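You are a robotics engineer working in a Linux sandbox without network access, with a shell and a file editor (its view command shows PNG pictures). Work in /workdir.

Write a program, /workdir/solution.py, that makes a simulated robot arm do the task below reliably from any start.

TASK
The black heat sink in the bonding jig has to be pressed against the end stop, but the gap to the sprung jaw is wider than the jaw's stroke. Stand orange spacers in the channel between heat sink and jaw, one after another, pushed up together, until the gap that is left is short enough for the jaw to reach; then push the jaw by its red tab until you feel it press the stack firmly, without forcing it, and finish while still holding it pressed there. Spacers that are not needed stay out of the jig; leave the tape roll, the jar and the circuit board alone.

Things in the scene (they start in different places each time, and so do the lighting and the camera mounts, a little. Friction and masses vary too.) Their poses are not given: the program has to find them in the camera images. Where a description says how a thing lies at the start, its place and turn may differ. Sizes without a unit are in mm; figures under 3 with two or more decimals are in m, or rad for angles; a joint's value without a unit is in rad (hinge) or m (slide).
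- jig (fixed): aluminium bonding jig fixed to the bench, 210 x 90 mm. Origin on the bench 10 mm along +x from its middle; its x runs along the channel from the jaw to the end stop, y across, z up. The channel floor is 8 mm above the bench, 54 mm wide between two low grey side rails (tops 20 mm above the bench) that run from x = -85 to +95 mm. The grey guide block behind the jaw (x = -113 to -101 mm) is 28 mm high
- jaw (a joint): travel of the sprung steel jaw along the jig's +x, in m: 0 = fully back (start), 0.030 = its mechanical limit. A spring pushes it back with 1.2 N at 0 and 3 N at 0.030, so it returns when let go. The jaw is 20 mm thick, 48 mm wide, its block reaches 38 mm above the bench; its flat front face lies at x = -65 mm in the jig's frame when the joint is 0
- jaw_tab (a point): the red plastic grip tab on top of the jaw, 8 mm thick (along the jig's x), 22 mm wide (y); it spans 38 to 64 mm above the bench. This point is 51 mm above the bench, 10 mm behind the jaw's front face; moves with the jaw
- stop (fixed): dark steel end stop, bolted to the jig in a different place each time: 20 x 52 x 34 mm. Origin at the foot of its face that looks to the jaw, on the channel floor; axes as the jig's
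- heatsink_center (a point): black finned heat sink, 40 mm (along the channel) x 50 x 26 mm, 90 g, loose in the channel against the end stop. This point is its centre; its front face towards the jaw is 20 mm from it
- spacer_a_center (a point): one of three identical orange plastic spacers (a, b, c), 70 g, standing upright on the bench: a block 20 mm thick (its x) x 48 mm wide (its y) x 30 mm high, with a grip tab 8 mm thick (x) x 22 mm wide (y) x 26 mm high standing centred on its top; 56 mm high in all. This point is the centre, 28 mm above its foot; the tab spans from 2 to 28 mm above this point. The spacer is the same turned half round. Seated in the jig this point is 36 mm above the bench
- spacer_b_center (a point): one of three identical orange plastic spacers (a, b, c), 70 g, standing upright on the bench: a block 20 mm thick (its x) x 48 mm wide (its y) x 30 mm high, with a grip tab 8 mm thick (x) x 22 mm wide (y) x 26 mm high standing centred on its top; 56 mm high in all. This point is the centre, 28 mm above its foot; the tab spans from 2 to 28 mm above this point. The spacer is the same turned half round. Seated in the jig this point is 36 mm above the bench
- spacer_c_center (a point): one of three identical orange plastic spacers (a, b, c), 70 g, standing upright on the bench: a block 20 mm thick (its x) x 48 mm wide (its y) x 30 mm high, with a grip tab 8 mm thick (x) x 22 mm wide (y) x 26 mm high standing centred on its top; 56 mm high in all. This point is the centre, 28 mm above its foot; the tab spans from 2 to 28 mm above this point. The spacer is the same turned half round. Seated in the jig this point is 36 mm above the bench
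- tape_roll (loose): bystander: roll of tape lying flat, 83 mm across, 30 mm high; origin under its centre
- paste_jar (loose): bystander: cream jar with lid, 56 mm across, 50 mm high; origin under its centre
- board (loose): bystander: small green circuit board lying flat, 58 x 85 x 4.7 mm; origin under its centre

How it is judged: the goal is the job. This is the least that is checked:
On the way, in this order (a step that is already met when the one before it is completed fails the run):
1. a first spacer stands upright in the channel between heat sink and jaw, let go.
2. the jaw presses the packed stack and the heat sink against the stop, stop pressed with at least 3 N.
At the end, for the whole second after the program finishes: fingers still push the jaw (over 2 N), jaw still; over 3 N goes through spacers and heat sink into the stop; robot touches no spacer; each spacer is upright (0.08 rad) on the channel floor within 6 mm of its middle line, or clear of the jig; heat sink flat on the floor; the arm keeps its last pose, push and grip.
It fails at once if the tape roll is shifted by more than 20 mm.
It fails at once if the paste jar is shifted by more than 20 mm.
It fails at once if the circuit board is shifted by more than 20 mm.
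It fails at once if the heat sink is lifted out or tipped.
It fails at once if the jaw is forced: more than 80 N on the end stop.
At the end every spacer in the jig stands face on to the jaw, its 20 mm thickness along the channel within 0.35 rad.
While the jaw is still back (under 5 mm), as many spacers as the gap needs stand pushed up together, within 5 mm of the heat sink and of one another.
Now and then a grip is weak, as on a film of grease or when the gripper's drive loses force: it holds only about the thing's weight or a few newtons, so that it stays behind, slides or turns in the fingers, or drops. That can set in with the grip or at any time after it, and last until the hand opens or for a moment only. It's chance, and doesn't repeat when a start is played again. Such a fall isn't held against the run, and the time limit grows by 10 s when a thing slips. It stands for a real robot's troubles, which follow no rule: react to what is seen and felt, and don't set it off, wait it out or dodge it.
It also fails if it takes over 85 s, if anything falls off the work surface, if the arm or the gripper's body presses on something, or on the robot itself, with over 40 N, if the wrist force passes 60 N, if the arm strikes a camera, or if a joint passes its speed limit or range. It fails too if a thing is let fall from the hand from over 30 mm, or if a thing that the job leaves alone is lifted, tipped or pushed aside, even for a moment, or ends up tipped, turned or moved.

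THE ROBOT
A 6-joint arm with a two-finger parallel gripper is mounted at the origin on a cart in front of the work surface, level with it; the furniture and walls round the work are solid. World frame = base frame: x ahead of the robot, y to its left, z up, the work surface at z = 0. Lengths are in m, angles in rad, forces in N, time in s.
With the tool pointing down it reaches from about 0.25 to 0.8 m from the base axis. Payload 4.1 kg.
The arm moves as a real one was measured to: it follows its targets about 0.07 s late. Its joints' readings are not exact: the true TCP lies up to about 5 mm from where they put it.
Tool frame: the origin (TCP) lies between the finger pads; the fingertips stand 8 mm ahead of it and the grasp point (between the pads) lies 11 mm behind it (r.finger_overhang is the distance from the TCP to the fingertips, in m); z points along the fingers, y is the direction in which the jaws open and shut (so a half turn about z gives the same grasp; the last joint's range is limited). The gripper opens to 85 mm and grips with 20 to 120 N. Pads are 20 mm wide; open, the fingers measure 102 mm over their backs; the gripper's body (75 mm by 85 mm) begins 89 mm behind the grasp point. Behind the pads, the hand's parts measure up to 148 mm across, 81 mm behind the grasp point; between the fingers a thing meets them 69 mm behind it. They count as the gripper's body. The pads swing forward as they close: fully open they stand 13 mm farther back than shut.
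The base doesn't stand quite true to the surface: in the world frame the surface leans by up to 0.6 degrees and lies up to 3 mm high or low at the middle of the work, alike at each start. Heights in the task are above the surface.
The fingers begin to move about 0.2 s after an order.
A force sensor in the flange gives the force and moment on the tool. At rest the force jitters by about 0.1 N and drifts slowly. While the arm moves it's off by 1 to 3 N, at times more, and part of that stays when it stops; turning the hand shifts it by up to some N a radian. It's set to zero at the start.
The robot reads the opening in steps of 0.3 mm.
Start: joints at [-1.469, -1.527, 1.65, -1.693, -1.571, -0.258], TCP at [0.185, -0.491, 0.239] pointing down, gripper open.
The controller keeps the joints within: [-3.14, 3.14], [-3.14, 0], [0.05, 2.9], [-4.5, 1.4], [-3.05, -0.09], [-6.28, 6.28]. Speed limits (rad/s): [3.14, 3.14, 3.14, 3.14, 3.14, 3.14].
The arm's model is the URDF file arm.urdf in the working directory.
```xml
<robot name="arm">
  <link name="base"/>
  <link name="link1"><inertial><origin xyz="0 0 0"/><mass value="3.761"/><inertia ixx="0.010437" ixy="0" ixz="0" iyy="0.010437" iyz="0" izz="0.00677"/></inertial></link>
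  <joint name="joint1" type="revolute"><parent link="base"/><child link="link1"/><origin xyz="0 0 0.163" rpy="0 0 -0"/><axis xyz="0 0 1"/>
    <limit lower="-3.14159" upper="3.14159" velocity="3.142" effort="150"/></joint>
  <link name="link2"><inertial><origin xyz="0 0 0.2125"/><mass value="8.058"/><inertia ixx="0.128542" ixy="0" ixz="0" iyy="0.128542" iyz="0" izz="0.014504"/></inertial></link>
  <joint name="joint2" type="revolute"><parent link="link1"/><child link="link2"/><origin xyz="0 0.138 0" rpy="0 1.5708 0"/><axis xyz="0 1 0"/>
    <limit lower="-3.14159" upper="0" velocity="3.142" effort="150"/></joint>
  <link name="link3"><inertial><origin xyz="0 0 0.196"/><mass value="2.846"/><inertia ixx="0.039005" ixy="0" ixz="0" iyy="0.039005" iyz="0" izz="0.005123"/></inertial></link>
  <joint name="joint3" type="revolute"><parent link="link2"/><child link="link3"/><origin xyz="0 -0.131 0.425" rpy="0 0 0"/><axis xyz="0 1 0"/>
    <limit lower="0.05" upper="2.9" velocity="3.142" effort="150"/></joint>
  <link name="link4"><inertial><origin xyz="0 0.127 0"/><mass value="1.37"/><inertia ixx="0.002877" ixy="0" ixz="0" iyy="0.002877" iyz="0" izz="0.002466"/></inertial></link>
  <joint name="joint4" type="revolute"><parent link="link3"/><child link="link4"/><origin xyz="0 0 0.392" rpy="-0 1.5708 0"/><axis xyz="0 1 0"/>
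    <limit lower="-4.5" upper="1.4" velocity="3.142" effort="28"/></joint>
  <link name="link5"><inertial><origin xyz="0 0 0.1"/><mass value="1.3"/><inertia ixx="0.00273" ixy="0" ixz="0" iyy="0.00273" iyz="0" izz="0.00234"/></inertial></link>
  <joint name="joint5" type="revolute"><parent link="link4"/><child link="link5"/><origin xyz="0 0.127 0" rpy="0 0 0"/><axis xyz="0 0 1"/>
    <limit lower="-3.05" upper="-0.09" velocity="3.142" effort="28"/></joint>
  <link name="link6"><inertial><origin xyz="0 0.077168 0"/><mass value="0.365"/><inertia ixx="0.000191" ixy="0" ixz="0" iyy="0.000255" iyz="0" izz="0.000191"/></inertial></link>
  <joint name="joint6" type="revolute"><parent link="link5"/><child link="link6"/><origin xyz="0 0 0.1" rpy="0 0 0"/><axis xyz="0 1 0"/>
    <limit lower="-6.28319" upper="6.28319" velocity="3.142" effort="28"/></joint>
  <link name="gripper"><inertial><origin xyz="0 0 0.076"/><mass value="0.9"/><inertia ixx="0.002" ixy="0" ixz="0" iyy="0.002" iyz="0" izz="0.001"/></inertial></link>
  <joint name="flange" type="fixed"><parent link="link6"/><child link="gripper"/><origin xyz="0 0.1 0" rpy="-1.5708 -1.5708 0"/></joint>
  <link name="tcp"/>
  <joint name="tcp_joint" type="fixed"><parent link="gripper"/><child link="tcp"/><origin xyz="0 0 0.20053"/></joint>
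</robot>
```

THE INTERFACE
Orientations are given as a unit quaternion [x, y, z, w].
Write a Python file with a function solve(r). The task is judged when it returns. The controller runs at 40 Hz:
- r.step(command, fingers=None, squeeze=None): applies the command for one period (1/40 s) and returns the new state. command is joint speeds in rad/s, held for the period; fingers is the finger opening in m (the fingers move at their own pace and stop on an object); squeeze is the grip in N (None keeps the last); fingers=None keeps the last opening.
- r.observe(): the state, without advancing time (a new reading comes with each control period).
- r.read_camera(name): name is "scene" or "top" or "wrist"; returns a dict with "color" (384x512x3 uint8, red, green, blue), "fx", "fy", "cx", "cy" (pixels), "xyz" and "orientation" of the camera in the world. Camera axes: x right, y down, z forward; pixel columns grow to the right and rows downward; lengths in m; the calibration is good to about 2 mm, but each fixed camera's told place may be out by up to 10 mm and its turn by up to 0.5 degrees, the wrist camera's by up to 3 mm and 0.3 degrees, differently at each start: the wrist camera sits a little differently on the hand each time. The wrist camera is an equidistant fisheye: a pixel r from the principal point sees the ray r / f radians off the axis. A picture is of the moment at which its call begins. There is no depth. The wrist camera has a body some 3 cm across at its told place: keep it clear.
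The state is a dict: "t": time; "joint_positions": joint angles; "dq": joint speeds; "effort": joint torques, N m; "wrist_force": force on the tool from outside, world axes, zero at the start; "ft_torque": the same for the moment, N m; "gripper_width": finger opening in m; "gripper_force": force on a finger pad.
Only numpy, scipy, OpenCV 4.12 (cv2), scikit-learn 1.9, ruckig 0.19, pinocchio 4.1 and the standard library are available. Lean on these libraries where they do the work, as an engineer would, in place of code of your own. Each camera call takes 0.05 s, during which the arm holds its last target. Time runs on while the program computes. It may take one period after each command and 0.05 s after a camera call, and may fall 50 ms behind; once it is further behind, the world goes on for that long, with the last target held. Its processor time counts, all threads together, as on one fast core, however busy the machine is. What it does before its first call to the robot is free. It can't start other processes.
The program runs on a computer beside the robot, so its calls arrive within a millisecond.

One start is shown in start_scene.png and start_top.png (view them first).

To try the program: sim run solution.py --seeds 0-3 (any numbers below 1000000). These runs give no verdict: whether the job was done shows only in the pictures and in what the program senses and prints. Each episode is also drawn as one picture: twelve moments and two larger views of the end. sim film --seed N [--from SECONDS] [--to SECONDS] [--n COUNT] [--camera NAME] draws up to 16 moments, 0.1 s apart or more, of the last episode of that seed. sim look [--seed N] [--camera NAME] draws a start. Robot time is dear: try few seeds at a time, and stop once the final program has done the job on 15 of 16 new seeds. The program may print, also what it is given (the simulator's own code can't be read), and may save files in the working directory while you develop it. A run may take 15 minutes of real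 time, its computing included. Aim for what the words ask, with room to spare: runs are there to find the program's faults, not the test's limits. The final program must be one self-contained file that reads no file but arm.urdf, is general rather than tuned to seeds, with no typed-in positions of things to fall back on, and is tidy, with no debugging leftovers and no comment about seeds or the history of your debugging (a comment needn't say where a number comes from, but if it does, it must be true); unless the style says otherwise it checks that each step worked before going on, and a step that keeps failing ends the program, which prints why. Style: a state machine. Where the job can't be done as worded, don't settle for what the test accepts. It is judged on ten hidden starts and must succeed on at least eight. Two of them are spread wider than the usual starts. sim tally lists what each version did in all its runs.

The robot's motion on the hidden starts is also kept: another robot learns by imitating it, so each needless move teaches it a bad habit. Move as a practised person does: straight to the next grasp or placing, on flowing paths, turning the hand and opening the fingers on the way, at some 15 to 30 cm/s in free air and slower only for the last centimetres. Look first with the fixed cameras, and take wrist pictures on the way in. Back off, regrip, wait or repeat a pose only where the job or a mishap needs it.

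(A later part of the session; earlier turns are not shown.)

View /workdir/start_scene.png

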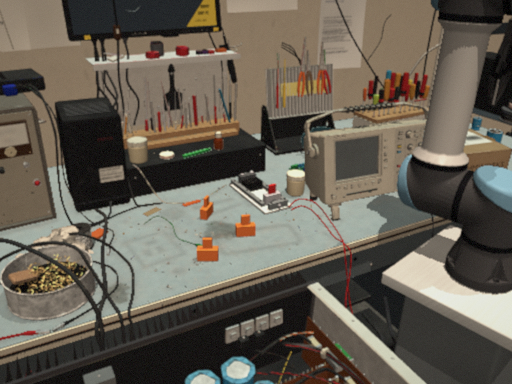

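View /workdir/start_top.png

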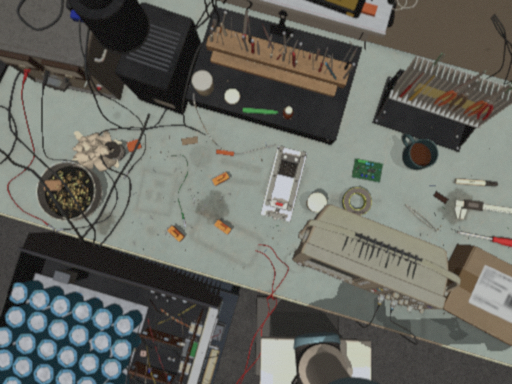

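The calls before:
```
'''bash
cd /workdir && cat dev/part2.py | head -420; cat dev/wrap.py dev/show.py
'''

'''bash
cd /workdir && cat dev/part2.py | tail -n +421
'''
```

```text


# -------------------------------------------------------------------- motion

FREE_SPEED = 0.27
NEAR_SPEED = 0.12
LOWERING_SPEED = 0.09
CREEP_SPEED = 0.012
ACCELERATION, JERK = 1.2, 10.0
TURN_RADIUS = 0.17      # a turn of the hand is timed like an arc of this radius
LEAST_YAW = -2.3        # the hand's yaw runs through one turn from here
TOUCH_FORCE, BUMP_FORCE = 3.0, 10.0
HAND_DOWN = pin.SE3(np.diag([1.0, -1.0, -1.0]), np.zeros(3))
ALL_AXES, HEIGHT = np.ones(6), np.eye(6)[2]
LEVEL = ALL_AXES - HEIGHT


class Mishap(Exception):
    """A step did not go as planned."""


class Bump(Mishap):
    """The hand met something unexpectedly."""


def coordinates(tool):
    """x, y, z, yaw, pitch and roll of a tool pose; the angles are zero when it points down."""
    roll, pitch, yaw = pin.rpy.matrixToRpy((tool * HAND_DOWN).rotation)
    return np.r_[tool.translation, (yaw - LEAST_YAW) % (2 * np.pi) + LEAST_YAW, pitch, roll]


def tool_pose(values):
    return frame(values[:3], *values[3:]) * HAND_DOWN


class Stroke:
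    """A jerk-limited straight change of the hand's coordinates. Strokes that overlap add up."""

    def __init__(self, change, speed):
        self.change, self.time = change, 0.0
        distance, angle = np.linalg.norm(change.reshape(2, 3), axis=1)
        self.length = max(distance, angle * TURN_RADIUS, 1e-6)
        limits, self.profile = ruckig.InputParameter(1), ruckig.Trajectory(1)
        limits.current_position, limits.target_position = [0.0], [self.length]
        limits.max_velocity = [speed]
        limits.max_acceleration, limits.max_jerk = [ACCELERATION], [JERK]
        ruckig.Ruckig(1).calculate(limits, self.profile)

    @property
    def time_left(self):
        return self.profile.duration - self.time

    @property
    def rest(self):
        return self.change * (1 - self.profile.at_time(self.time)[0][0] / self.length)


class Arm:
    """Moves the hand by overlapping strokes, and watches the wrist force and the grip."""

    def __init__(self, model):
        self.model, self.data, self.tcp = model, model.createData(), model.getFrameId("tcp")
        self.strokes, self.forces = [], deque(maxlen=12)
        self.opening, self.squeeze = None, None
        self.least_opening = 0.0        # below this, what was held is gone
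        self.last_grip = None           # where the pads last felt something

    def connect(self, robot):
        self.robot, self.state = robot, robot.observe()
        self.joints = np.array(self.state["joint_positions"])
        self.goal = coordinates(self.tool)

    def forward(self, joints):
        pin.framesForwardKinematics(self.model, self.data, joints)
        return self.data.oMf[self.tcp].copy()

    @property
    def tool(self):
        return self.forward(np.array(self.state["joint_positions"]))

    @property
    def width(self):
        return self.state["gripper_width"]

    @property
    def gripping(self):
        return self.state["gripper_force"] > 0.3

    @property
    def target(self):
        return self.goal - sum(stroke.rest for stroke in self.strokes)

    def force(self, readings=1):
        return np.mean(list(self.forces)[-readings:], axis=0)

    def move(self, tool, speed, axes=ALL_AXES):
        """Start a stroke that takes the chosen coordinates to those of the tool pose."""
        return self.shift((coordinates(tool) - self.goal) * axes, speed)

    def shift(self, change, speed):
        self.goal = self.goal + change
        self.strokes.append(Stroke(change, speed))
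        return self.strokes[-1]

    def inverse(self, wanted, iterations):
        """Joint angles for a tool pose, by damped Newton steps from the present target."""
        joints = self.joints
        for _ in range(iterations):
            reached = self.forward(joints)
            error = np.r_[wanted.translation - reached.translation,
                          pin.log3(wanted.rotation @ reached.rotation.T)]
            jacobian = pin.computeFrameJacobian(self.model, self.data, joints, self.tcp,
                                                pin.LOCAL_WORLD_ALIGNED)
            change = np.linalg.solve(jacobian.T @ jacobian + 1e-5 * np.eye(6), jacobian.T @ error)
            joints = joints + change / max(1.0, np.abs(change).max() / 0.4)
            if np.abs(change).max() < 1e-4:
                break
        return joints

    def can_reach(self, tool):
        """Whether the arm gets there with its elbow and wrist well bent."""
        joints = self.inverse(tool, 30)
        return (np.linalg.norm(pin.log6(self.forward(joints).actInv(tool)).vector) < 1e-3
                and 0.4 < joints[2] < 2.7 and -2.7 < joints[4] < -0.45)

    def step(self, pace=1.0):
        for stroke in self.strokes:
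            stroke.time += PERIOD * pace
        self.strokes = [stroke for stroke in self.strokes if stroke.time_left > 0]
        wanted = tool_pose(self.target)
        joints = self.inverse(wanted, 2)
        joints = np.clip(joints, self.model.lowerPositionLimit + 0.02,
                         self.model.upperPositionLimit - 0.02)
        speeds = (joints - self.joints) / PERIOD
        speeds /= max(1.0, np.max(np.abs(speeds) / (0.8 * self.model.velocityLimit)))
        self.joints = self.joints + speeds * PERIOD
        self.state = self.robot.step(speeds, fingers=self.opening, squeeze=self.squeeze)
        self.forces.append(np.array(self.state["wrist_force"]))
        if self.gripping:
            self.last_grip = wanted.translation

    def run(self, until):
        """Go on until the condition holds; stop and raise on a bump or a lost grip."""
        while not until():
            self.step()
            if np.linalg.norm(self.force(2) - np.median(self.forces, axis=0)) > BUMP_FORCE:
                self.stop_here()
                raise Bump("the hand bumped into something")
            if self.width < self.least_opening:
                self.brake()
                raise Mishap("the spacer slipped out of the fingers")

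    def finish(self, lead=0.0):
        """Go on until the strokes have no more than this time left."""
        self.run(lambda: all(stroke.time_left <= lead for stroke in self.strokes))

    def brake(self):
        for pace in np.linspace(1, 0, 8)[1:-1]:
            self.step(pace)
        self.goal, self.strokes = self.target, []

    def stop_here(self):
        """Drop the strokes and the lead that the target has over the arm."""
        self.goal, self.strokes = coordinates(self.tool), []
        self.forces.clear()
        self.step()

    def nudge(self, velocity):
        self.goal = self.goal + np.r_[velocity * PERIOD, 0, 0, 0]
        self.step()

    def feel(self, direction, travel):
        """Creep along the direction; True if something is touched within the travel."""
        unloaded = self.force(3)
        for _ in range(int(travel / CREEP_SPEED / PERIOD) + 3):
            self.nudge(direction * CREEP_SPEED)
            if (unloaded - self.force()) @ direction > TOUCH_FORCE:
                self.stop_here()
                return True
            if self.width < self.least_opening:
                raise Mishap("the spacer slipped out of the fingers")
        return False

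    def wait_for(self, condition, timeout):
        for _ in range(round(timeout / PERIOD)):
            if condition():
                break
            self.step()
        return condition()

    def look(self):
        self.state = self.robot.observe()
        return View(self.robot.read_camera("wrist"), True, hand_solids(self.tool, self.width))


# ------------------------------------------------------------------ planning

OPENING = 40 * MM
PAD_WIDTH, FINGER_THICKNESS = 20 * MM, 8.5 * MM
FINGERTIP = 7 * MM      # ahead of the TCP, at the openings used
WRIST_CAMERA = np.array([75, 21, -180]) * MM
STEEPEST_HAND = 0.85
TAB_WIDTH, TAB_THICKNESS = 22 * MM, 8 * MM

# grip: the spacer's pose in the tool's frame; slant: the angle between the fingers and the tab.
Grasp = namedtuple("Grasp", "grip width slant")


def hand_points(opening):
    """Points on the fingers, their links, the body and the camera, in the tool's frame."""
    half, tip = opening / MM / 2, FINGERTIP / MM
    parts = [((-10, 0, 10), (half, half + 8), np.arange(tip, -56, -8)),
             ((-18, 18), (half, 45), (-60, -75)), ((-18, 18), (58, 72), (-92,)),
             ((-38, 0, 38), (0, 22, 43), (-100, -150)), ((60, 90), (6, 36), (-165,))]
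    points = np.array([p for part in parts for p in itertools.product(*part)], float) * MM
    return np.r_[points, points * [1, -1, 1]]


def is_clear(points, solids, margin):
    """Whether all the points keep the margin from all the solids."""
    for pose, corners in solids:
        local = to_local(pose, points)
        if np.all((local > corners[0] - margin) & (local < corners[1] + margin), axis=1).any():
            return False
    return True


def clears_oscilloscope(tool, margin):
    return is_clear(to_world(tool, hand_points(OPENING)), [OSCILLOSCOPE], margin)


def grasps(pose, heading):
    """The ways to hold a spacer's tab: square on and deep first, with the hand turned least."""
    turns = sorted((0, np.pi), key=lambda turn: -np.cos(yaw_of(pose) + turn - heading))
    for slant in np.radians([0, 22, 45, 67, 90]):
        depths = (10, 5, 0) if slant == 0 else (6, 0)
        for across, depth, turn, side in itertools.product((False, True), depths, turns, (1, -1)):
            tool = (frame(SPACER_TAB, turn + across * np.pi / 2, side * slant) * HAND_DOWN
                    * frame((0, 0, depth * MM - FINGERTIP)))
            yield Grasp(tool.inverse(), TAB_THICKNESS if across else TAB_WIDTH, slant)


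def backed_off(tool, distance):
    return tool * frame((0, 0, -distance))


def lowest_point(pose):
    return to_world(pose, SPACER_EDGES[0])[:, 2].min()


def upright(pose, height):
    return frame((*pose.translation[:2], height), yaw_of(pose))


# ------------------------------------------------------------- state machine

SQUEEZE = 22.0                  # light, so that a jammed spacer slips before the wrist is strained
CROSSING_HEIGHT = 0.31          # of the TCP, to pass over the instruments on the bench
HOP_HEIGHT = 108 * MM           # of the TCP above the bench, with an empty hand
CARRY_HEIGHT = 74 * MM          # of a carried spacer's foot: above the tabs in the jig
REACH_MARGIN = 1.0 * MM         # of the jaw's stroke, kept for pressing
APPROACH = 35 * MM              # the straight way in along the fingers
FINGER_LEAD = 0.25              # the fingers are ordered shut this long before the hand arrives
PACKED_GAP = 3 * MM             # the most that may be left in front of a spacer
STANDOFF, HOVER = 3.5 * MM, 3.5 * MM        # from the stack and the floor, where feeling begins
PRESS_FORCE = 16.0
PRESS_GAIN = 0.0003             # m/s for each N that the push is short
PRESS_HEIGHT = 47 * MM          # of the fingertips above the bench
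JAW_CLEARANCE = 8 * MM          # behind the jaw's tab, where the fingers come down
MOST_MISHAPS = 8


class Job:
    """Each state is a method that does one step, checks it and returns the next state.

    survey -> enter -> [reach -> close -> carry -> lower -> seat -> release -> choose]
    for each spacer -> reach_jaw -> press. A Mishap leads to recover and from there to
    choose; reach_fallen and set_aside deal with a spacer that has fallen or turned.
    """

    def __init__(self, robot):
        self.robot = robot
        self.arm = Arm(pin.buildModelFromUrdf("arm.urdf"))
        self.jig, self.stops = None, []         # the jig, and each measurement of its stop
        self.heading = 0.0                      # the jig's rough yaw, by which grasps are turned
        self.crowded = False                    # whether the jig stands beside the oscilloscope
        self.spacers, self.homes = [], []       # the spacers' poses now and at the start
        self.index, self.grasp = None, None     # the spacer being handled, and how
        self.last_seen = None                   # where to look after a mishap
        self.mishaps = 0

    def run(self):
        self.arm.connect(self.robot)
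        state = self.survey
        while state:
            try:
                state = state()
            except Mishap as mishap:
                print(f"{self.arm.state['t']:.1f} s, {state.__name__}: {mishap}")
                self.mishaps += 1
                if state not in (self.survey, self.enter):
                    state = self.recover
            if self.mishaps > MOST_MISHAPS:
                print("Giving up: the steps keep failing.")
                return

    # What is known of the scene.

    @property
    def bench(self):
        return self.jig.pose.translation[2]

    @property
    def others(self):
        return [pose for i, pose in enumerate(self.spacers) if i != self.index]

    @property
    def obstacles(self):
        return self.jig.solids() + spacer_solids(self.others) + [OSCILLOSCOPE]

    @property
    def needed(self):
        return max(1, int(np.ceil((self.jig.gap - JAW_STROKE + REACH_MARGIN) / SPACER_THICKNESS)))

    def on_jig(self, pose, margin=2 * MM):
        outline = to_world(pose, SPACER_EDGES[0]) * [1, 1, 0] + (self.bench + FLOOR / 2) * UP
        return not is_clear(outline, [(self.jig.pose, JIG_PLATE)], margin)

    def in_channel(self, pose):
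        local = self.jig.pose.actInv(pose)
        x, y, z = local.translation
        return (JAW_FACE < x < self.jig.sink_face and abs(y) < 5 * MM and abs(z - FLOOR) < 5 * MM
                and tilt_of(local) < 0.08 and abs(fold(yaw_of(local))) < 0.4)

    def stack(self, skip=None):
        """The spacers that stand packed against the heat sink, and the x of their free face."""
        packed, face = [], self.jig.sink_face
        places = {i: self.jig.pose.actInv(pose) for i, pose in enumerate(self.spacers)
                  if i != skip and self.in_channel(pose)}
        for i in sorted(places, key=lambda i: -places[i].translation[0]):
            x = places[i].translation[0]
            if face - x - SPACER_THICKNESS / 2 > PACKED_GAP or abs(fold(yaw_of(places[i]))) > 0.1:
                break
            packed.append(i)
            face = min(x - SPACER_THICKNESS / 2, face - SPACER_THICKNESS)
        return packed, face

    def slot_tool(self, grasp, height):
        """The tool pose that holds the spacer just short of the stack, its foot this high.

        Of the two turns, it takes the one with the wrist camera ahead or to the left.
        """
        x = self.stack(skip=self.index)[1] - SPACER_THICKNESS / 2 - STANDOFF
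        tools = [self.jig.pose * frame((x, 0, height), turn) * grasp.grip.inverse()
                 for turn in (0, np.pi)]
        return max(tools, key=lambda tool: tool.rotation[:2, 0].sum())

    def update_jig(self, view, reach=8 * MM, move_all=False):
        """Refit the jig and its stop; the spacers on it (or all of them) move with it."""
        pose = fit_jig(view, self.jig, self.spacers, reach)
        if pose is None:
            return False
        change = pose * self.jig.pose.inverse()
        if move_all:
            change = frame(pose.translation - self.jig.pose.translation)
            self.homes = [change * home for home in self.homes]
        self.spacers = [change * spacer if move_all or self.on_jig(spacer) else spacer
                        for spacer in self.spacers]
        self.jig.pose = pose
        stop = find_stop(view, self.jig, self.spacers)
        if stop is not None:
            self.stops.append(stop)
            self.jig.stop = np.median(self.stops)
        return True

    def refit(self, views, pose, freedom, reaches=(10, 5, 3)):
        return fit_spacer(views, pose, freedom, self.others, self.jig.solids(), reaches)

    # Planning a grasp.

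    def hand_fits(self, tool, opening, solids):
        """Whether the hand can be at this pose and just above it, clear of bench and solids."""
        if tilt_of(tool * HAND_DOWN) > STEEPEST_HAND or np.cos(yaw_of(tool) - LEAST_YAW) > 0.95:
            return False
        points = to_world(tool, hand_points(opening))
        return (points[:, 2].min() > self.bench + 2 * MM and is_clear(points, solids, 1 * MM)
                and self.arm.can_reach(frame(CARRY_HEIGHT * UP) * backed_off(tool, APPROACH)))

    def suits_slot(self, grasp):
        """Whether a spacer held like this can go straight into the jig."""
        if grasp.width == TAB_WIDTH:
            return grasp.slant == 0 and not self.crowded
        if grasp.slant > 0.4:
            return False
        tool = self.slot_tool(grasp, FLOOR)
        leans_left = grasp.slant > 0 and tool.rotation[1, 2] < 0
        return leans_left or clears_oscilloscope(tool, 5 * MM)

    def plan_grasp(self, pose):
        """The best grasp that the hand has room for, or None."""
        solids = self.obstacles + [(pose, SPACER_BOXES[0])]
        direct = filter(self.suits_slot, grasps(pose, self.heading))
        for grasp in itertools.chain(direct, grasps(pose, self.heading)):
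            if self.hand_fits(pose * grasp.grip.inverse(), grasp.width + 14 * MM, solids):
                return grasp
        return None

    # Moves through free air.

    def depart(self, tool):
        """Rise to the tool pose's height and, once clear, set off towards it."""
        arm, height = self.arm, tool.translation[2]
        if arm.goal[2] < height:
            arm.move(tool, FREE_SPEED, HEIGHT)
            arm.run(lambda: arm.target[2] > height - 38 * MM)
        arm.move(tool, FREE_SPEED, LEVEL)

    def fly(self, tool, lead=0.2):
        """Go over to the tool pose, and return when this much time is left to go."""
        arm = self.arm


# ---- development harness
import pickle as _pk, time as _tm
class _Rec:
    def __init__(s,r): s.r=r;s.log=[];s.pics=[];s.finger_overhang=r.finger_overhang;s.job=None;s.ev=[]
    def observe(s): return s.r.observe()
    def read_camera(s,n):
        st=s.r.observe();d=s.r.read_camera(n);s.pics.append(dict(d,name=n,s=st,state=s.cur));return d
    def step(s,c,fingers=None,squeeze=None):
        fingers=_fault(s,fingers)
        st=s.r.step(c,fingers=fingers,squeeze=squeeze);s.log.append((s.cur,st,np.array(c),s.job.arm.joints.copy()));return st
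def _w(R): return [p for p in R.pics if p['name']=='wrist'][-1]
def _fault(s,f): return f
_fs,_fj=fit_spacer,fit_jig
def _n(p): return np.r_[p.translation*1e3,pin.rpy.matrixToRpy(p.rotation)[::-1]*100].round(1).tolist()
def solve(r):
    R=_Rec(r);J=Job(R);R.job=J;R.cur='init';g=globals()
    def ev(x): R.ev.append('%.2f %s %s'%(J.arm.state['t'],R.cur,x))
    def fs(v,p,fr,o,so,*a):
        f=_fs(v,p,fr,o,so,*a)
        if len(a[0])<5: ev('spacer %s d=%s share %.2f n %d'%(_n(f.pose),_n(p.actInv(f.pose)),f.share,f.points));_w(R).setdefault('fits',[]).append(f.pose.homogeneous)
        return f
    def fj(v,j,*a):
        f=_fj(v,j,*a);st=f is not None and find_stop(v,Jig(f,j.stop),a[0])
        ev('jig '+(str(_n(f)[:4])+' gap %.2f'%((st+.025)*1e3 if st else -1) if f is not None else 'NONE'));_w(R)['jig']=(j.pose if f is None else f).homogeneous,st or j.stop;return f
    g['fit_spacer'],g['fit_jig']=fs,fj
    for n in 'survey enter choose reach reach_fallen close carry lower seat release set_aside recover reach_jaw press'.split():
        def mk(n,f):
            def w():
                o=R.cur;R.cur=n if n!='choose' else o
                if n in('recover','reach_jaw','set_aside','press'):ev('start')
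                return f()
            w.__name__=n;return w
        setattr(J,n,mk(n,getattr(J,n)))
    _ss=search_spacer
    def ss(*a):
        t=_tm.process_time();f=_ss(*a);ev('search %s share %.2f n %d  %.2fs'%(f.pose and _n(f.pose),f.share,f.points,_tm.process_time()-t))
        if f.pose is not None:R.pics[-2].setdefault('fits',[]).append(f.pose.homogeneous)
        return f
    g['search_spacer']=ss
    try: J.run()
    finally:
        R.cur='end'
        for _ in range(_TAIL):R.step(np.zeros(6))
        R.read_camera('wrist');R.read_camera('scene')
        n='data/r_%.4f_%.4f.pkl'%tuple(R.pics[0]['xyz'][:2]);print(n)
        if _VERB or J.mishaps: print('\n'.join(R.ev))
        _pk.dump((R.pics,R.log,R.ev),open(n,'wb'))
_VERB=False;_TAIL=20
import sys,pickle;sys.path.insert(0,'dev');sys.path.insert(0,'.')
import numpy as np,cv2,solution as S,viz,pinocchio as pin
from probe import fk
np.set_printoptions(precision=1,suppress=True,linewidth=200)
pics,log,ev=pickle.load(open(sys.argv[1],'rb'))
if len(sys.argv)>2:
    for a,b in zip(sys.argv[2::2],sys.argv[3::2]):
      for c,s,v,q in log:
        if float(a)<=s['t']<=float(b):print('%.3f %-9s'%(s['t'],c),fk(q).translation*1e3,fk(s['joint_positions']).translation*1e3,s['wrist_force'],'%.1f %.1f'%(s['gripper_width']*1e3,s['gripper_force']))
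ims=[]
for p in pics:
    if p['name']!='wrist':continue
    v=S.View(p,True);so=S.spacer_solids([pin.SE3(h) for h in p.get('fits',[])])
    if 'jig' in p: so+=S.Jig(pin.SE3(p['jig'][0]),p['jig'][1]).solids()[3:]
    im=viz.draw(S,v,so)[130:830,420:920].copy();cv2.putText(im,'%s %.1f'%(p['state'],p['s']['t']),(5,20),0,.7,(255,255,0),2);ims.append(im)
ims=ims[-12:]
while len(ims)%4:ims.append(ims[0]*0)
cv2.imwrite('pics/a.png',np.vstack([np.hstack(ims[i:i+4]) for i in range(0,len(ims),4)])[...,::-1])
```

```text
        self.depart(tool)
        if arm.goal[2] > tool.translation[2]:
            arm.finish(lead + 0.5)
            arm.move(tool, FREE_SPEED, HEIGHT)
        arm.finish(lead)

    # The states, each with its helpers.

    def survey(self):
        """Map the bench with the top camera."""
        view = View(self.robot.read_camera("top"))
        self.jig, self.spacers = survey_jig(view), survey_spacers(view)
        if self.jig is None or not self.spacers:
            raise Mishap("the top camera shows no jig or no spacers")
        self.homes, self.heading = list(self.spacers), yaw_of(self.jig.pose)

        # The hand is wide along its fingers' travel. Beside the oscilloscope it must be turned
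        # a quarter, and so holds the tabs by their thickness. The margin allows for the rough map.
        last_slot = self.jig.pose * frame((JAW_FACE + SPACER_THICKNESS, 0, PRESS_HEIGHT))
        self.crowded = not clears_oscilloscope(last_slot * HAND_DOWN, 22 * MM)
        return self.enter

    def enter(self):
        """Cross over to the first spacer, and measure the jig in passing."""
        arm = self.arm
        self.choose()
        above = self.above_grasp()
        arm.opening = self.grasp.width + 18 * MM
        arm.shift((CROSSING_HEIGHT - arm.goal[2]) * HEIGHT, 0.18)
        arm.finish(0.45)
        over = arm.move(above, FREE_SPEED, LEVEL)
        arm.run(lambda: np.linalg.norm(over.rest[:2]) < 0.21)
        arm.move(above, 0.17, HEIGHT)

        def short_of_jig():
            camera = to_world(arm.tool, WRIST_CAMERA)
            return (self.jig.pose.translation - camera) @ unit(over.change[:3])

        for distance in (30 * MM, -30 * MM):
            arm.run(lambda: short_of_jig() < distance or over.time_left < 0.1)
            if self.update_jig(arm.look(), 30 * MM, move_all=True):
                break
        self.grasp = self.plan_grasp(self.spacers[self.index]) or self.grasp
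        return self.reach

    def choose(self):
        """Pick the next spacer, one astray on the jig before the handiest; or go on to the jaw."""
        packed, face = self.stack()
        loose = [i for i in range(len(self.spacers)) if i not in packed]
        astray = [i for i in loose if self.on_jig(self.spacers[i], 8 * MM)]
        if len(packed) >= self.needed and not astray:
            self.index = None
            return self.reach_jaw
        slot = to_world(self.jig.pose, (face, 0, 0))

        def effort(i):
            pose = self.spacers[i]
            return (np.linalg.norm(pose.translation - slot) + tilt_of(pose)
                    + 0.06 * abs(fold(yaw_of(pose) - self.heading)))

        for index in sorted(astray or loose, key=effort):
            self.index = index
            self.grasp = self.plan_grasp(self.spacers[index])
            if self.grasp is not None:
                return self.reach
        self.index = None
        self.last_seen = np.mean([p.translation for p in [self.jig.pose, *self.homes]], axis=0)
        raise Mishap("no spacer is in sight that the fingers can get at")

    def grasp_tool(self):
        return self.spacers[self.index] * self.grasp.grip.inverse()

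    def above_grasp(self):
        tool = backed_off(self.grasp_tool(), APPROACH)
        return frame(max(self.bench + HOP_HEIGHT - tool.translation[2], 0) * UP) * tool

    def sight_spacer(self):
        """Correct the chosen spacer's pose by a wrist picture."""
        view, pose = self.arm.look(), self.spacers[self.index]
        fit = self.refit([view], pose, freedom_of(pose))
        if fit.share < 0.9:
            wider = self.refit([view], pose, freedom_of(pose), (24, 12, 6, 3))
            fit = max(fit, wider, key=lambda f: f.share)
        if fit.share < GOOD_FIT:
            self.arm.brake()
            raise Mishap("the spacer is not where it was expected")
        self.spacers[self.index] = self.at_rest(fit.pose)

    def reach(self):
        """Come down on the tab of a standing spacer, looking on the way in."""
        arm, pose = self.arm, self.spacers[self.index]
        self.last_seen = pose.translation
        if tilt_of(pose) > 0.05:
            return self.reach_fallen
        arm.opening = self.grasp.width + (14 if self.on_jig(pose) else 18) * MM
        self.fly(self.above_grasp())
        arm.move(self.grasp_tool(), NEAR_SPEED)
        arm.run(lambda: arm.target[2] < self.above_grasp().translation[2] - 3 * MM)
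        self.sight_spacer()
        arm.move(self.grasp_tool(), NEAR_SPEED)
        arm.finish(FINGER_LEAD)
        return self.close

    def reach_fallen(self):
        """Come in along the fingers on a spacer that leans or lies, feeling for the bench."""
        arm = self.arm
        arm.opening = self.grasp.width + 14 * MM
        self.fly(self.above_grasp())
        arm.move(backed_off(self.grasp_tool(), APPROACH), NEAR_SPEED)
        arm.finish(0.05)
        self.sight_spacer()
        tool = self.grasp_tool()
        arm.move(backed_off(tool, APPROACH), NEAR_SPEED)
        arm.finish(0.15)
        arm.move(backed_off(tool, 5 * MM), 0.06)
        arm.finish()
        low = to_world(tool, hand_points(arm.opening))[:, 2].min() < self.bench + 5 * MM
        if arm.feel(tool.rotation[:, 2], (9 if low else 4) * MM):
            arm.shift(2 * MM * HEIGHT, NEAR_SPEED)
        return self.close

    def close(self):
        """Close on the tab, and check that the fingers stop at its width."""
        arm = self.arm
        arm.opening, arm.squeeze = 0.0, SQUEEZE
        tab = self.grasp.width
        arm.wait_for(lambda: arm.width < (tab + 0.5 * MM if arm.gripping else tab / 2), 0.8)
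        arm.wait_for(lambda: not arm.strokes, 0.3)
        if not arm.gripping or abs(arm.width - tab) > 4 * MM:
            raise Mishap(f"the fingers closed to {arm.width / MM:.0f} mm, not on the tab")
        arm.least_opening = 0.45 * tab
        arm.forces.clear()
        wanted = len(self.stack(skip=self.index)[0]) < self.needed
        return self.carry if wanted and self.suits_slot(self.grasp) else self.set_aside

    def carry(self):
        """Bring the spacer over its slot, and measure it and the jig in one picture."""
        arm = self.arm
        if not self.in_channel(self.spacers[self.index]):
            above = self.slot_tool(self.grasp, CARRY_HEIGHT)
            self.fly(above)
            arm.move(self.slot_tool(self.grasp, FLOOR + HOVER), LOWERING_SPEED)
            arm.run(lambda: arm.target[2] < above.translation[2] - 3 * MM)
        view = arm.look()
        self.spacers[self.index] = held = arm.tool * self.grasp.grip
        fit = self.refit([view], held, in_own_axes(HELD, self.grasp.grip))
        if fit.share < GOOD_FIT:
            fit = self.refit([view], fit.pose, in_own_axes(SLIPPED, self.grasp.grip))
        if fit.share < GOOD_FIT or tilt_of(fit.pose) > 0.3:
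            arm.brake()
            raise Mishap("the spacer is no longer held as it was grasped")
        if not (self.update_jig(view) or self.update_jig(view, 30 * MM)) or not self.stops:
            arm.brake()
            raise Mishap("the jig does not show in the wrist picture")
        held = fit.pose
        if tilt_of(held) < 0.05:
            held = frame(to_world(held, SPACER_MIDDLE), yaw_of(held)) * frame(-SPACER_MIDDLE)
        self.grasp = self.grasp._replace(grip=arm.tool.actInv(held))
        return self.lower

    def lower(self):
        """Lower the spacer into the channel, a little short of the stack and of the floor."""
        arm, tool = self.arm, self.slot_tool(self.grasp, FLOOR + HOVER)
        if arm.move(tool, NEAR_SPEED, LEVEL).length > 12 * MM:
            arm.brake()
            arm.move(tool, NEAR_SPEED, LEVEL)
            arm.finish(0.1)
        arm.move(tool, LOWERING_SPEED)
        try:
            arm.finish(0.1)
        except Bump:
            if (arm.tool * self.grasp.grip).translation[2] > self.bench + FLOOR + 8 * MM:
                raise
            arm.shift(2 * MM * HEIGHT, NEAR_SPEED)      # the floor came early
            arm.wait_for(lambda: not arm.strokes, 0.5)
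        return self.seat

    def seat(self):
        """Push the spacer up to the stack, then set it on the floor, both by feel."""
        arm, along = self.arm, self.jig.pose.rotation[:, 0]
        if arm.feel(along, STANDOFF + 3 * MM):
            arm.shift(np.r_[-0.3 * MM * along, 0, 0, 0], NEAR_SPEED)
        if not arm.feel(-UP, HOVER + 4 * MM):
            print("No floor was felt under the spacer.")
        return self.release

    def let_go(self):
        arm = self.arm
        room = 16 * MM if self.grasp.width == TAB_WIDTH else 5 * MM     # between two tabs
        arm.opening, arm.least_opening = self.grasp.width + room, 0.0
        self.spacers[self.index] = arm.tool * self.grasp.grip
        self.last_seen = self.spacers[self.index].translation
        if not arm.wait_for(lambda: arm.width > self.grasp.width + 3 * MM, 1.0):
            raise Mishap("the fingers did not open")
        arm.forces.clear()

    def release(self):
        """Let go, and check in a picture on the way out that the spacer stands packed."""
        arm, placed = self.arm, self.index
        self.let_go()
        self.spacers[placed] = upright(self.spacers[placed], self.bench + FLOOR)
        above = self.above_grasp() if self.choose() == self.reach else self.above_jaw()
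        if self.crowded:
            arm.move(above, FREE_SPEED, HEIGHT)     # setting off would hide it behind the fingers
        else:
            self.depart(above)
        arm.run(lambda: arm.target[2] > self.bench + HOP_HEIGHT - 9 * MM)
        view, self.index = arm.look(), placed
        self.update_jig(view)
        fit = self.refit([view], self.spacers[placed], SEATED)
        self.spacers[placed] = upright(fit.pose, self.bench + FLOOR)
        if fit.share < GOOD_FIT or placed not in self.stack()[0]:
            arm.brake()
            raise Mishap("the spacer does not stand upright against the stack")
        return self.choose

    def set_aside(self):
        """Put the held spacer on a free spot of the bench: upright if the hand's angle allows."""
        arm, grip = self.arm, self.grasp.grip
        spot = self.free_spot()
        if spot is None:
            print("Giving up: no room to put the spacer down.")
            return None
        height = max(arm.goal[2] + self.bench + CARRY_HEIGHT - lowest_point(arm.tool * grip),
                     spot.translation[2] + CARRY_HEIGHT)
        self.fly(frame((height - spot.translation[2]) * UP) * spot, 0.1)
        try:
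            arm.move(frame(7 * MM * UP) * spot, 0.09)
            arm.finish()
            arm.feel(-UP, 14 * MM)
        except Bump:
            print("The spacer met the bench early.")
        self.let_go()
        self.mishaps += 1
        return self.recover

    def free_spot(self):
        """A tool pose that puts the held spacer down near where the spacers first stood.

        It is stood upright if the grip allows, else laid so that the next grasp can stand it up.
        """
        to_tool, here, solids = self.grasp.grip.inverse(), self.arm.tool, self.obstacles
        offsets = np.array(list(itertools.product((0, -35, 35), (0, -35, 35), (0,)))) * MM
        places = sorted((home.translation + offset for home in self.homes for offset in offsets),
                        key=lambda place: np.linalg.norm(place - here.translation))
        rests = [frame(pitch=pitch, roll=roll) for pitch, roll in
                 np.array([(0, 0), (1, 0), (-1, 0), (0, 1), (0, -1)]) * np.pi / 2]
        turns = (0, 0.8, -0.8, 1.6, -1.6, 2.4, -2.4)
        for rest, turn, place in itertools.product(rests, turns, places):
            if tilt_of(rest * to_tool * HAND_DOWN) > STEEPEST_HAND:
                continue
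            pose = frame((*place[:2], self.bench - lowest_point(rest)),
                         yaw_of(here) - yaw_of(rest * to_tool) + turn) * rest
            if (is_clear(to_world(pose, SPACER_EDGES[0]), solids, 15 * MM)
                    and self.hand_fits(pose * to_tool, OPENING, solids)):
                regrasp = self.plan_grasp(pose)
                if regrasp is not None and regrasp.slant < STEEPEST_HAND:
                    return pose * to_tool
        return None

    def recover(self):
        """Let go, back off, and find out from two pictures how all the spacers are now."""
        arm = self.arm
        if arm.least_opening:
            if arm.width > arm.least_opening:
                return self.set_aside
            self.last_seen, arm.least_opening = arm.last_grip, 0.0
        if arm.gripping:
            arm.opening = arm.width + 7 * MM
            arm.wait_for(lambda: not arm.gripping, 0.6)
        arm.shift(np.r_[-arm.tool.rotation[:, 2] * 20 * MM, 0, 0, 0], NEAR_SPEED)
        lookout = (frame((*self.last_seen[:2], self.bench + 0.15), arm.goal[3])
                   * frame((-30 * MM, 0, 0)) * HAND_DOWN)
        if len(self.spacers) < 3 or not clears_oscilloscope(lookout, 10 * MM):
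            lookout = backed_off(lookout, 0.13)
        self.depart(lookout)
        arm.opening = OPENING
        self.fly(lookout, 0.0)
        wrist, scene = arm.look(), View(self.robot.read_camera("scene"))
        self.update_jig(wrist, 12 * MM)
        align_on_tab(scene, self.jig)
        self.relocate([wrist, scene])
        return self.choose

    def relocate(self, views):
        """Keep the spacers that still fit their poses, and search for those that don't."""
        kept, suspect = [], self.index
        for index, pose in enumerate(self.spacers):
            self.index, pose = index, self.at_rest(pose)
            fit = self.refit(views if index == suspect else views[:1], pose, freedom_of(pose))
            if index != suspect and not views[0].sees(pose.translation[None]).all():
                kept.append(pose)
            elif fit.share >= GOOD_FIT:
                kept.append(self.at_rest(fit.pose))
        for _ in range(3 - len(kept)):
            fit = search_spacer(views, self.last_seen, kept, self.jig)
            if fit.share < 0.6:
                break
            kept.append(self.at_rest(fit.pose))
        self.spacers, self.index = kept, None

    def at_rest(self, pose):
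        """The pose put flat on the bench or the channel's floor, if it is nearly so."""
        vertical = pose.rotation[2]
        axis = np.abs(vertical).argmax()
        turn = pin.Quaternion.FromTwoVectors(pose.rotation[:, axis] * np.sign(vertical[axis]), UP)
        middle = to_world(pose, SPACER_MIDDLE)
        flat = pin.SE3(turn.matrix() @ pose.rotation, middle) * frame(-SPACER_MIDDLE)
        on_jig = self.on_jig(pose)
        drop = lowest_point(flat) - self.bench - (FLOOR if on_jig else 0.0)
        most_tilt, most_drop = (0.1, 5 * MM) if on_jig else (0.2, 10 * MM)
        if np.arccos(min(abs(vertical[axis]), 1)) > most_tilt or abs(drop) > most_drop:
            return pose
        return frame(-drop * UP) * flat

    def jaw_tool(self, x, height):
        """The tool pose with the shut fingers' front at this x of the jig, their tips this high.

        The hand keeps the turn in which it set the spacers, and leans away from the
        oscilloscope as far as it must.
        """
        turn, depth = (np.pi / 2, FINGER_THICKNESS) if self.crowded else (0.0, PAD_WIDTH / 2)

        def tool(x, height, lean):
            tips = self.jig.pose * frame((x - depth, 0, height), roll=-lean) * frame(yaw=turn)
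            return backed_off(tips * HAND_DOWN, self.robot.finger_overhang)

        for lean in (0.0, 0.15, 0.3, 0.45, 0.6):
            if clears_oscilloscope(tool(JAW_TAB_BACK - JAW_CLEARANCE, PRESS_HEIGHT, lean), 6 * MM):
                break
        return tool(x, height, lean)

    def above_jaw(self):
        return self.jaw_tool(JAW_TAB_BACK - JAW_CLEARANCE, HOP_HEIGHT - FINGERTIP)

    def reach_jaw(self):
        """Shut the fingers on the way, and come down behind the jaw's tab."""
        arm = self.arm
        self.last_seen = to_world(self.jig.pose, (self.stack()[1], 0, 0))
        arm.opening = 0.0
        self.fly(self.above_jaw(), 0.3)
        arm.move(self.jaw_tool(JAW_TAB_BACK - JAW_CLEARANCE, PRESS_HEIGHT), 0.15)
        arm.finish(0.1)
        if not arm.wait_for(lambda: arm.width < 3 * MM, 0.5):
            raise Mishap("the fingers did not shut")
        return self.press

    def press(self):
        """Push the jaw until it presses the stack, and check that the force stays."""
        arm, along, count = self.arm, self.jig.pose.rotation[:, 0], len(self.stack()[0])
        contact = JAW_TAB_BACK + self.jig.gap - count * SPACER_THICKNESS
        expected = self.jaw_tool(contact, PRESS_HEIGHT).translation
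        unloaded, steady = arm.force(3), 0
        arm.move(self.jaw_tool(contact - 5.5 * MM, PRESS_HEIGHT), 0.05)
        arm.finish(0.1)
        for _ in range(round(5 / PERIOD)):
            push = (unloaded - arm.force(2)) @ along
            steady = steady + 1 if abs(PRESS_FORCE - push) < 3 else 0
            if steady * PERIOD > 0.3:
                print(f"Done: {count} spacer(s) in a gap of {self.jig.gap / MM:.1f} mm, "
                      f"jaw pushed with {push:.0f} N.")
                return None
            arm.nudge(along * (CREEP_SPEED if push < 6 else PRESS_GAIN * (PRESS_FORCE - push)))
            if (arm.tool.translation - expected) @ along > 9 * MM:
                raise Mishap("the jaw met no resistance")
        raise Mishap("the push on the jaw did not settle")


def solve(r):
    cv2.setNumThreads(1)
    Job(r).run()
```

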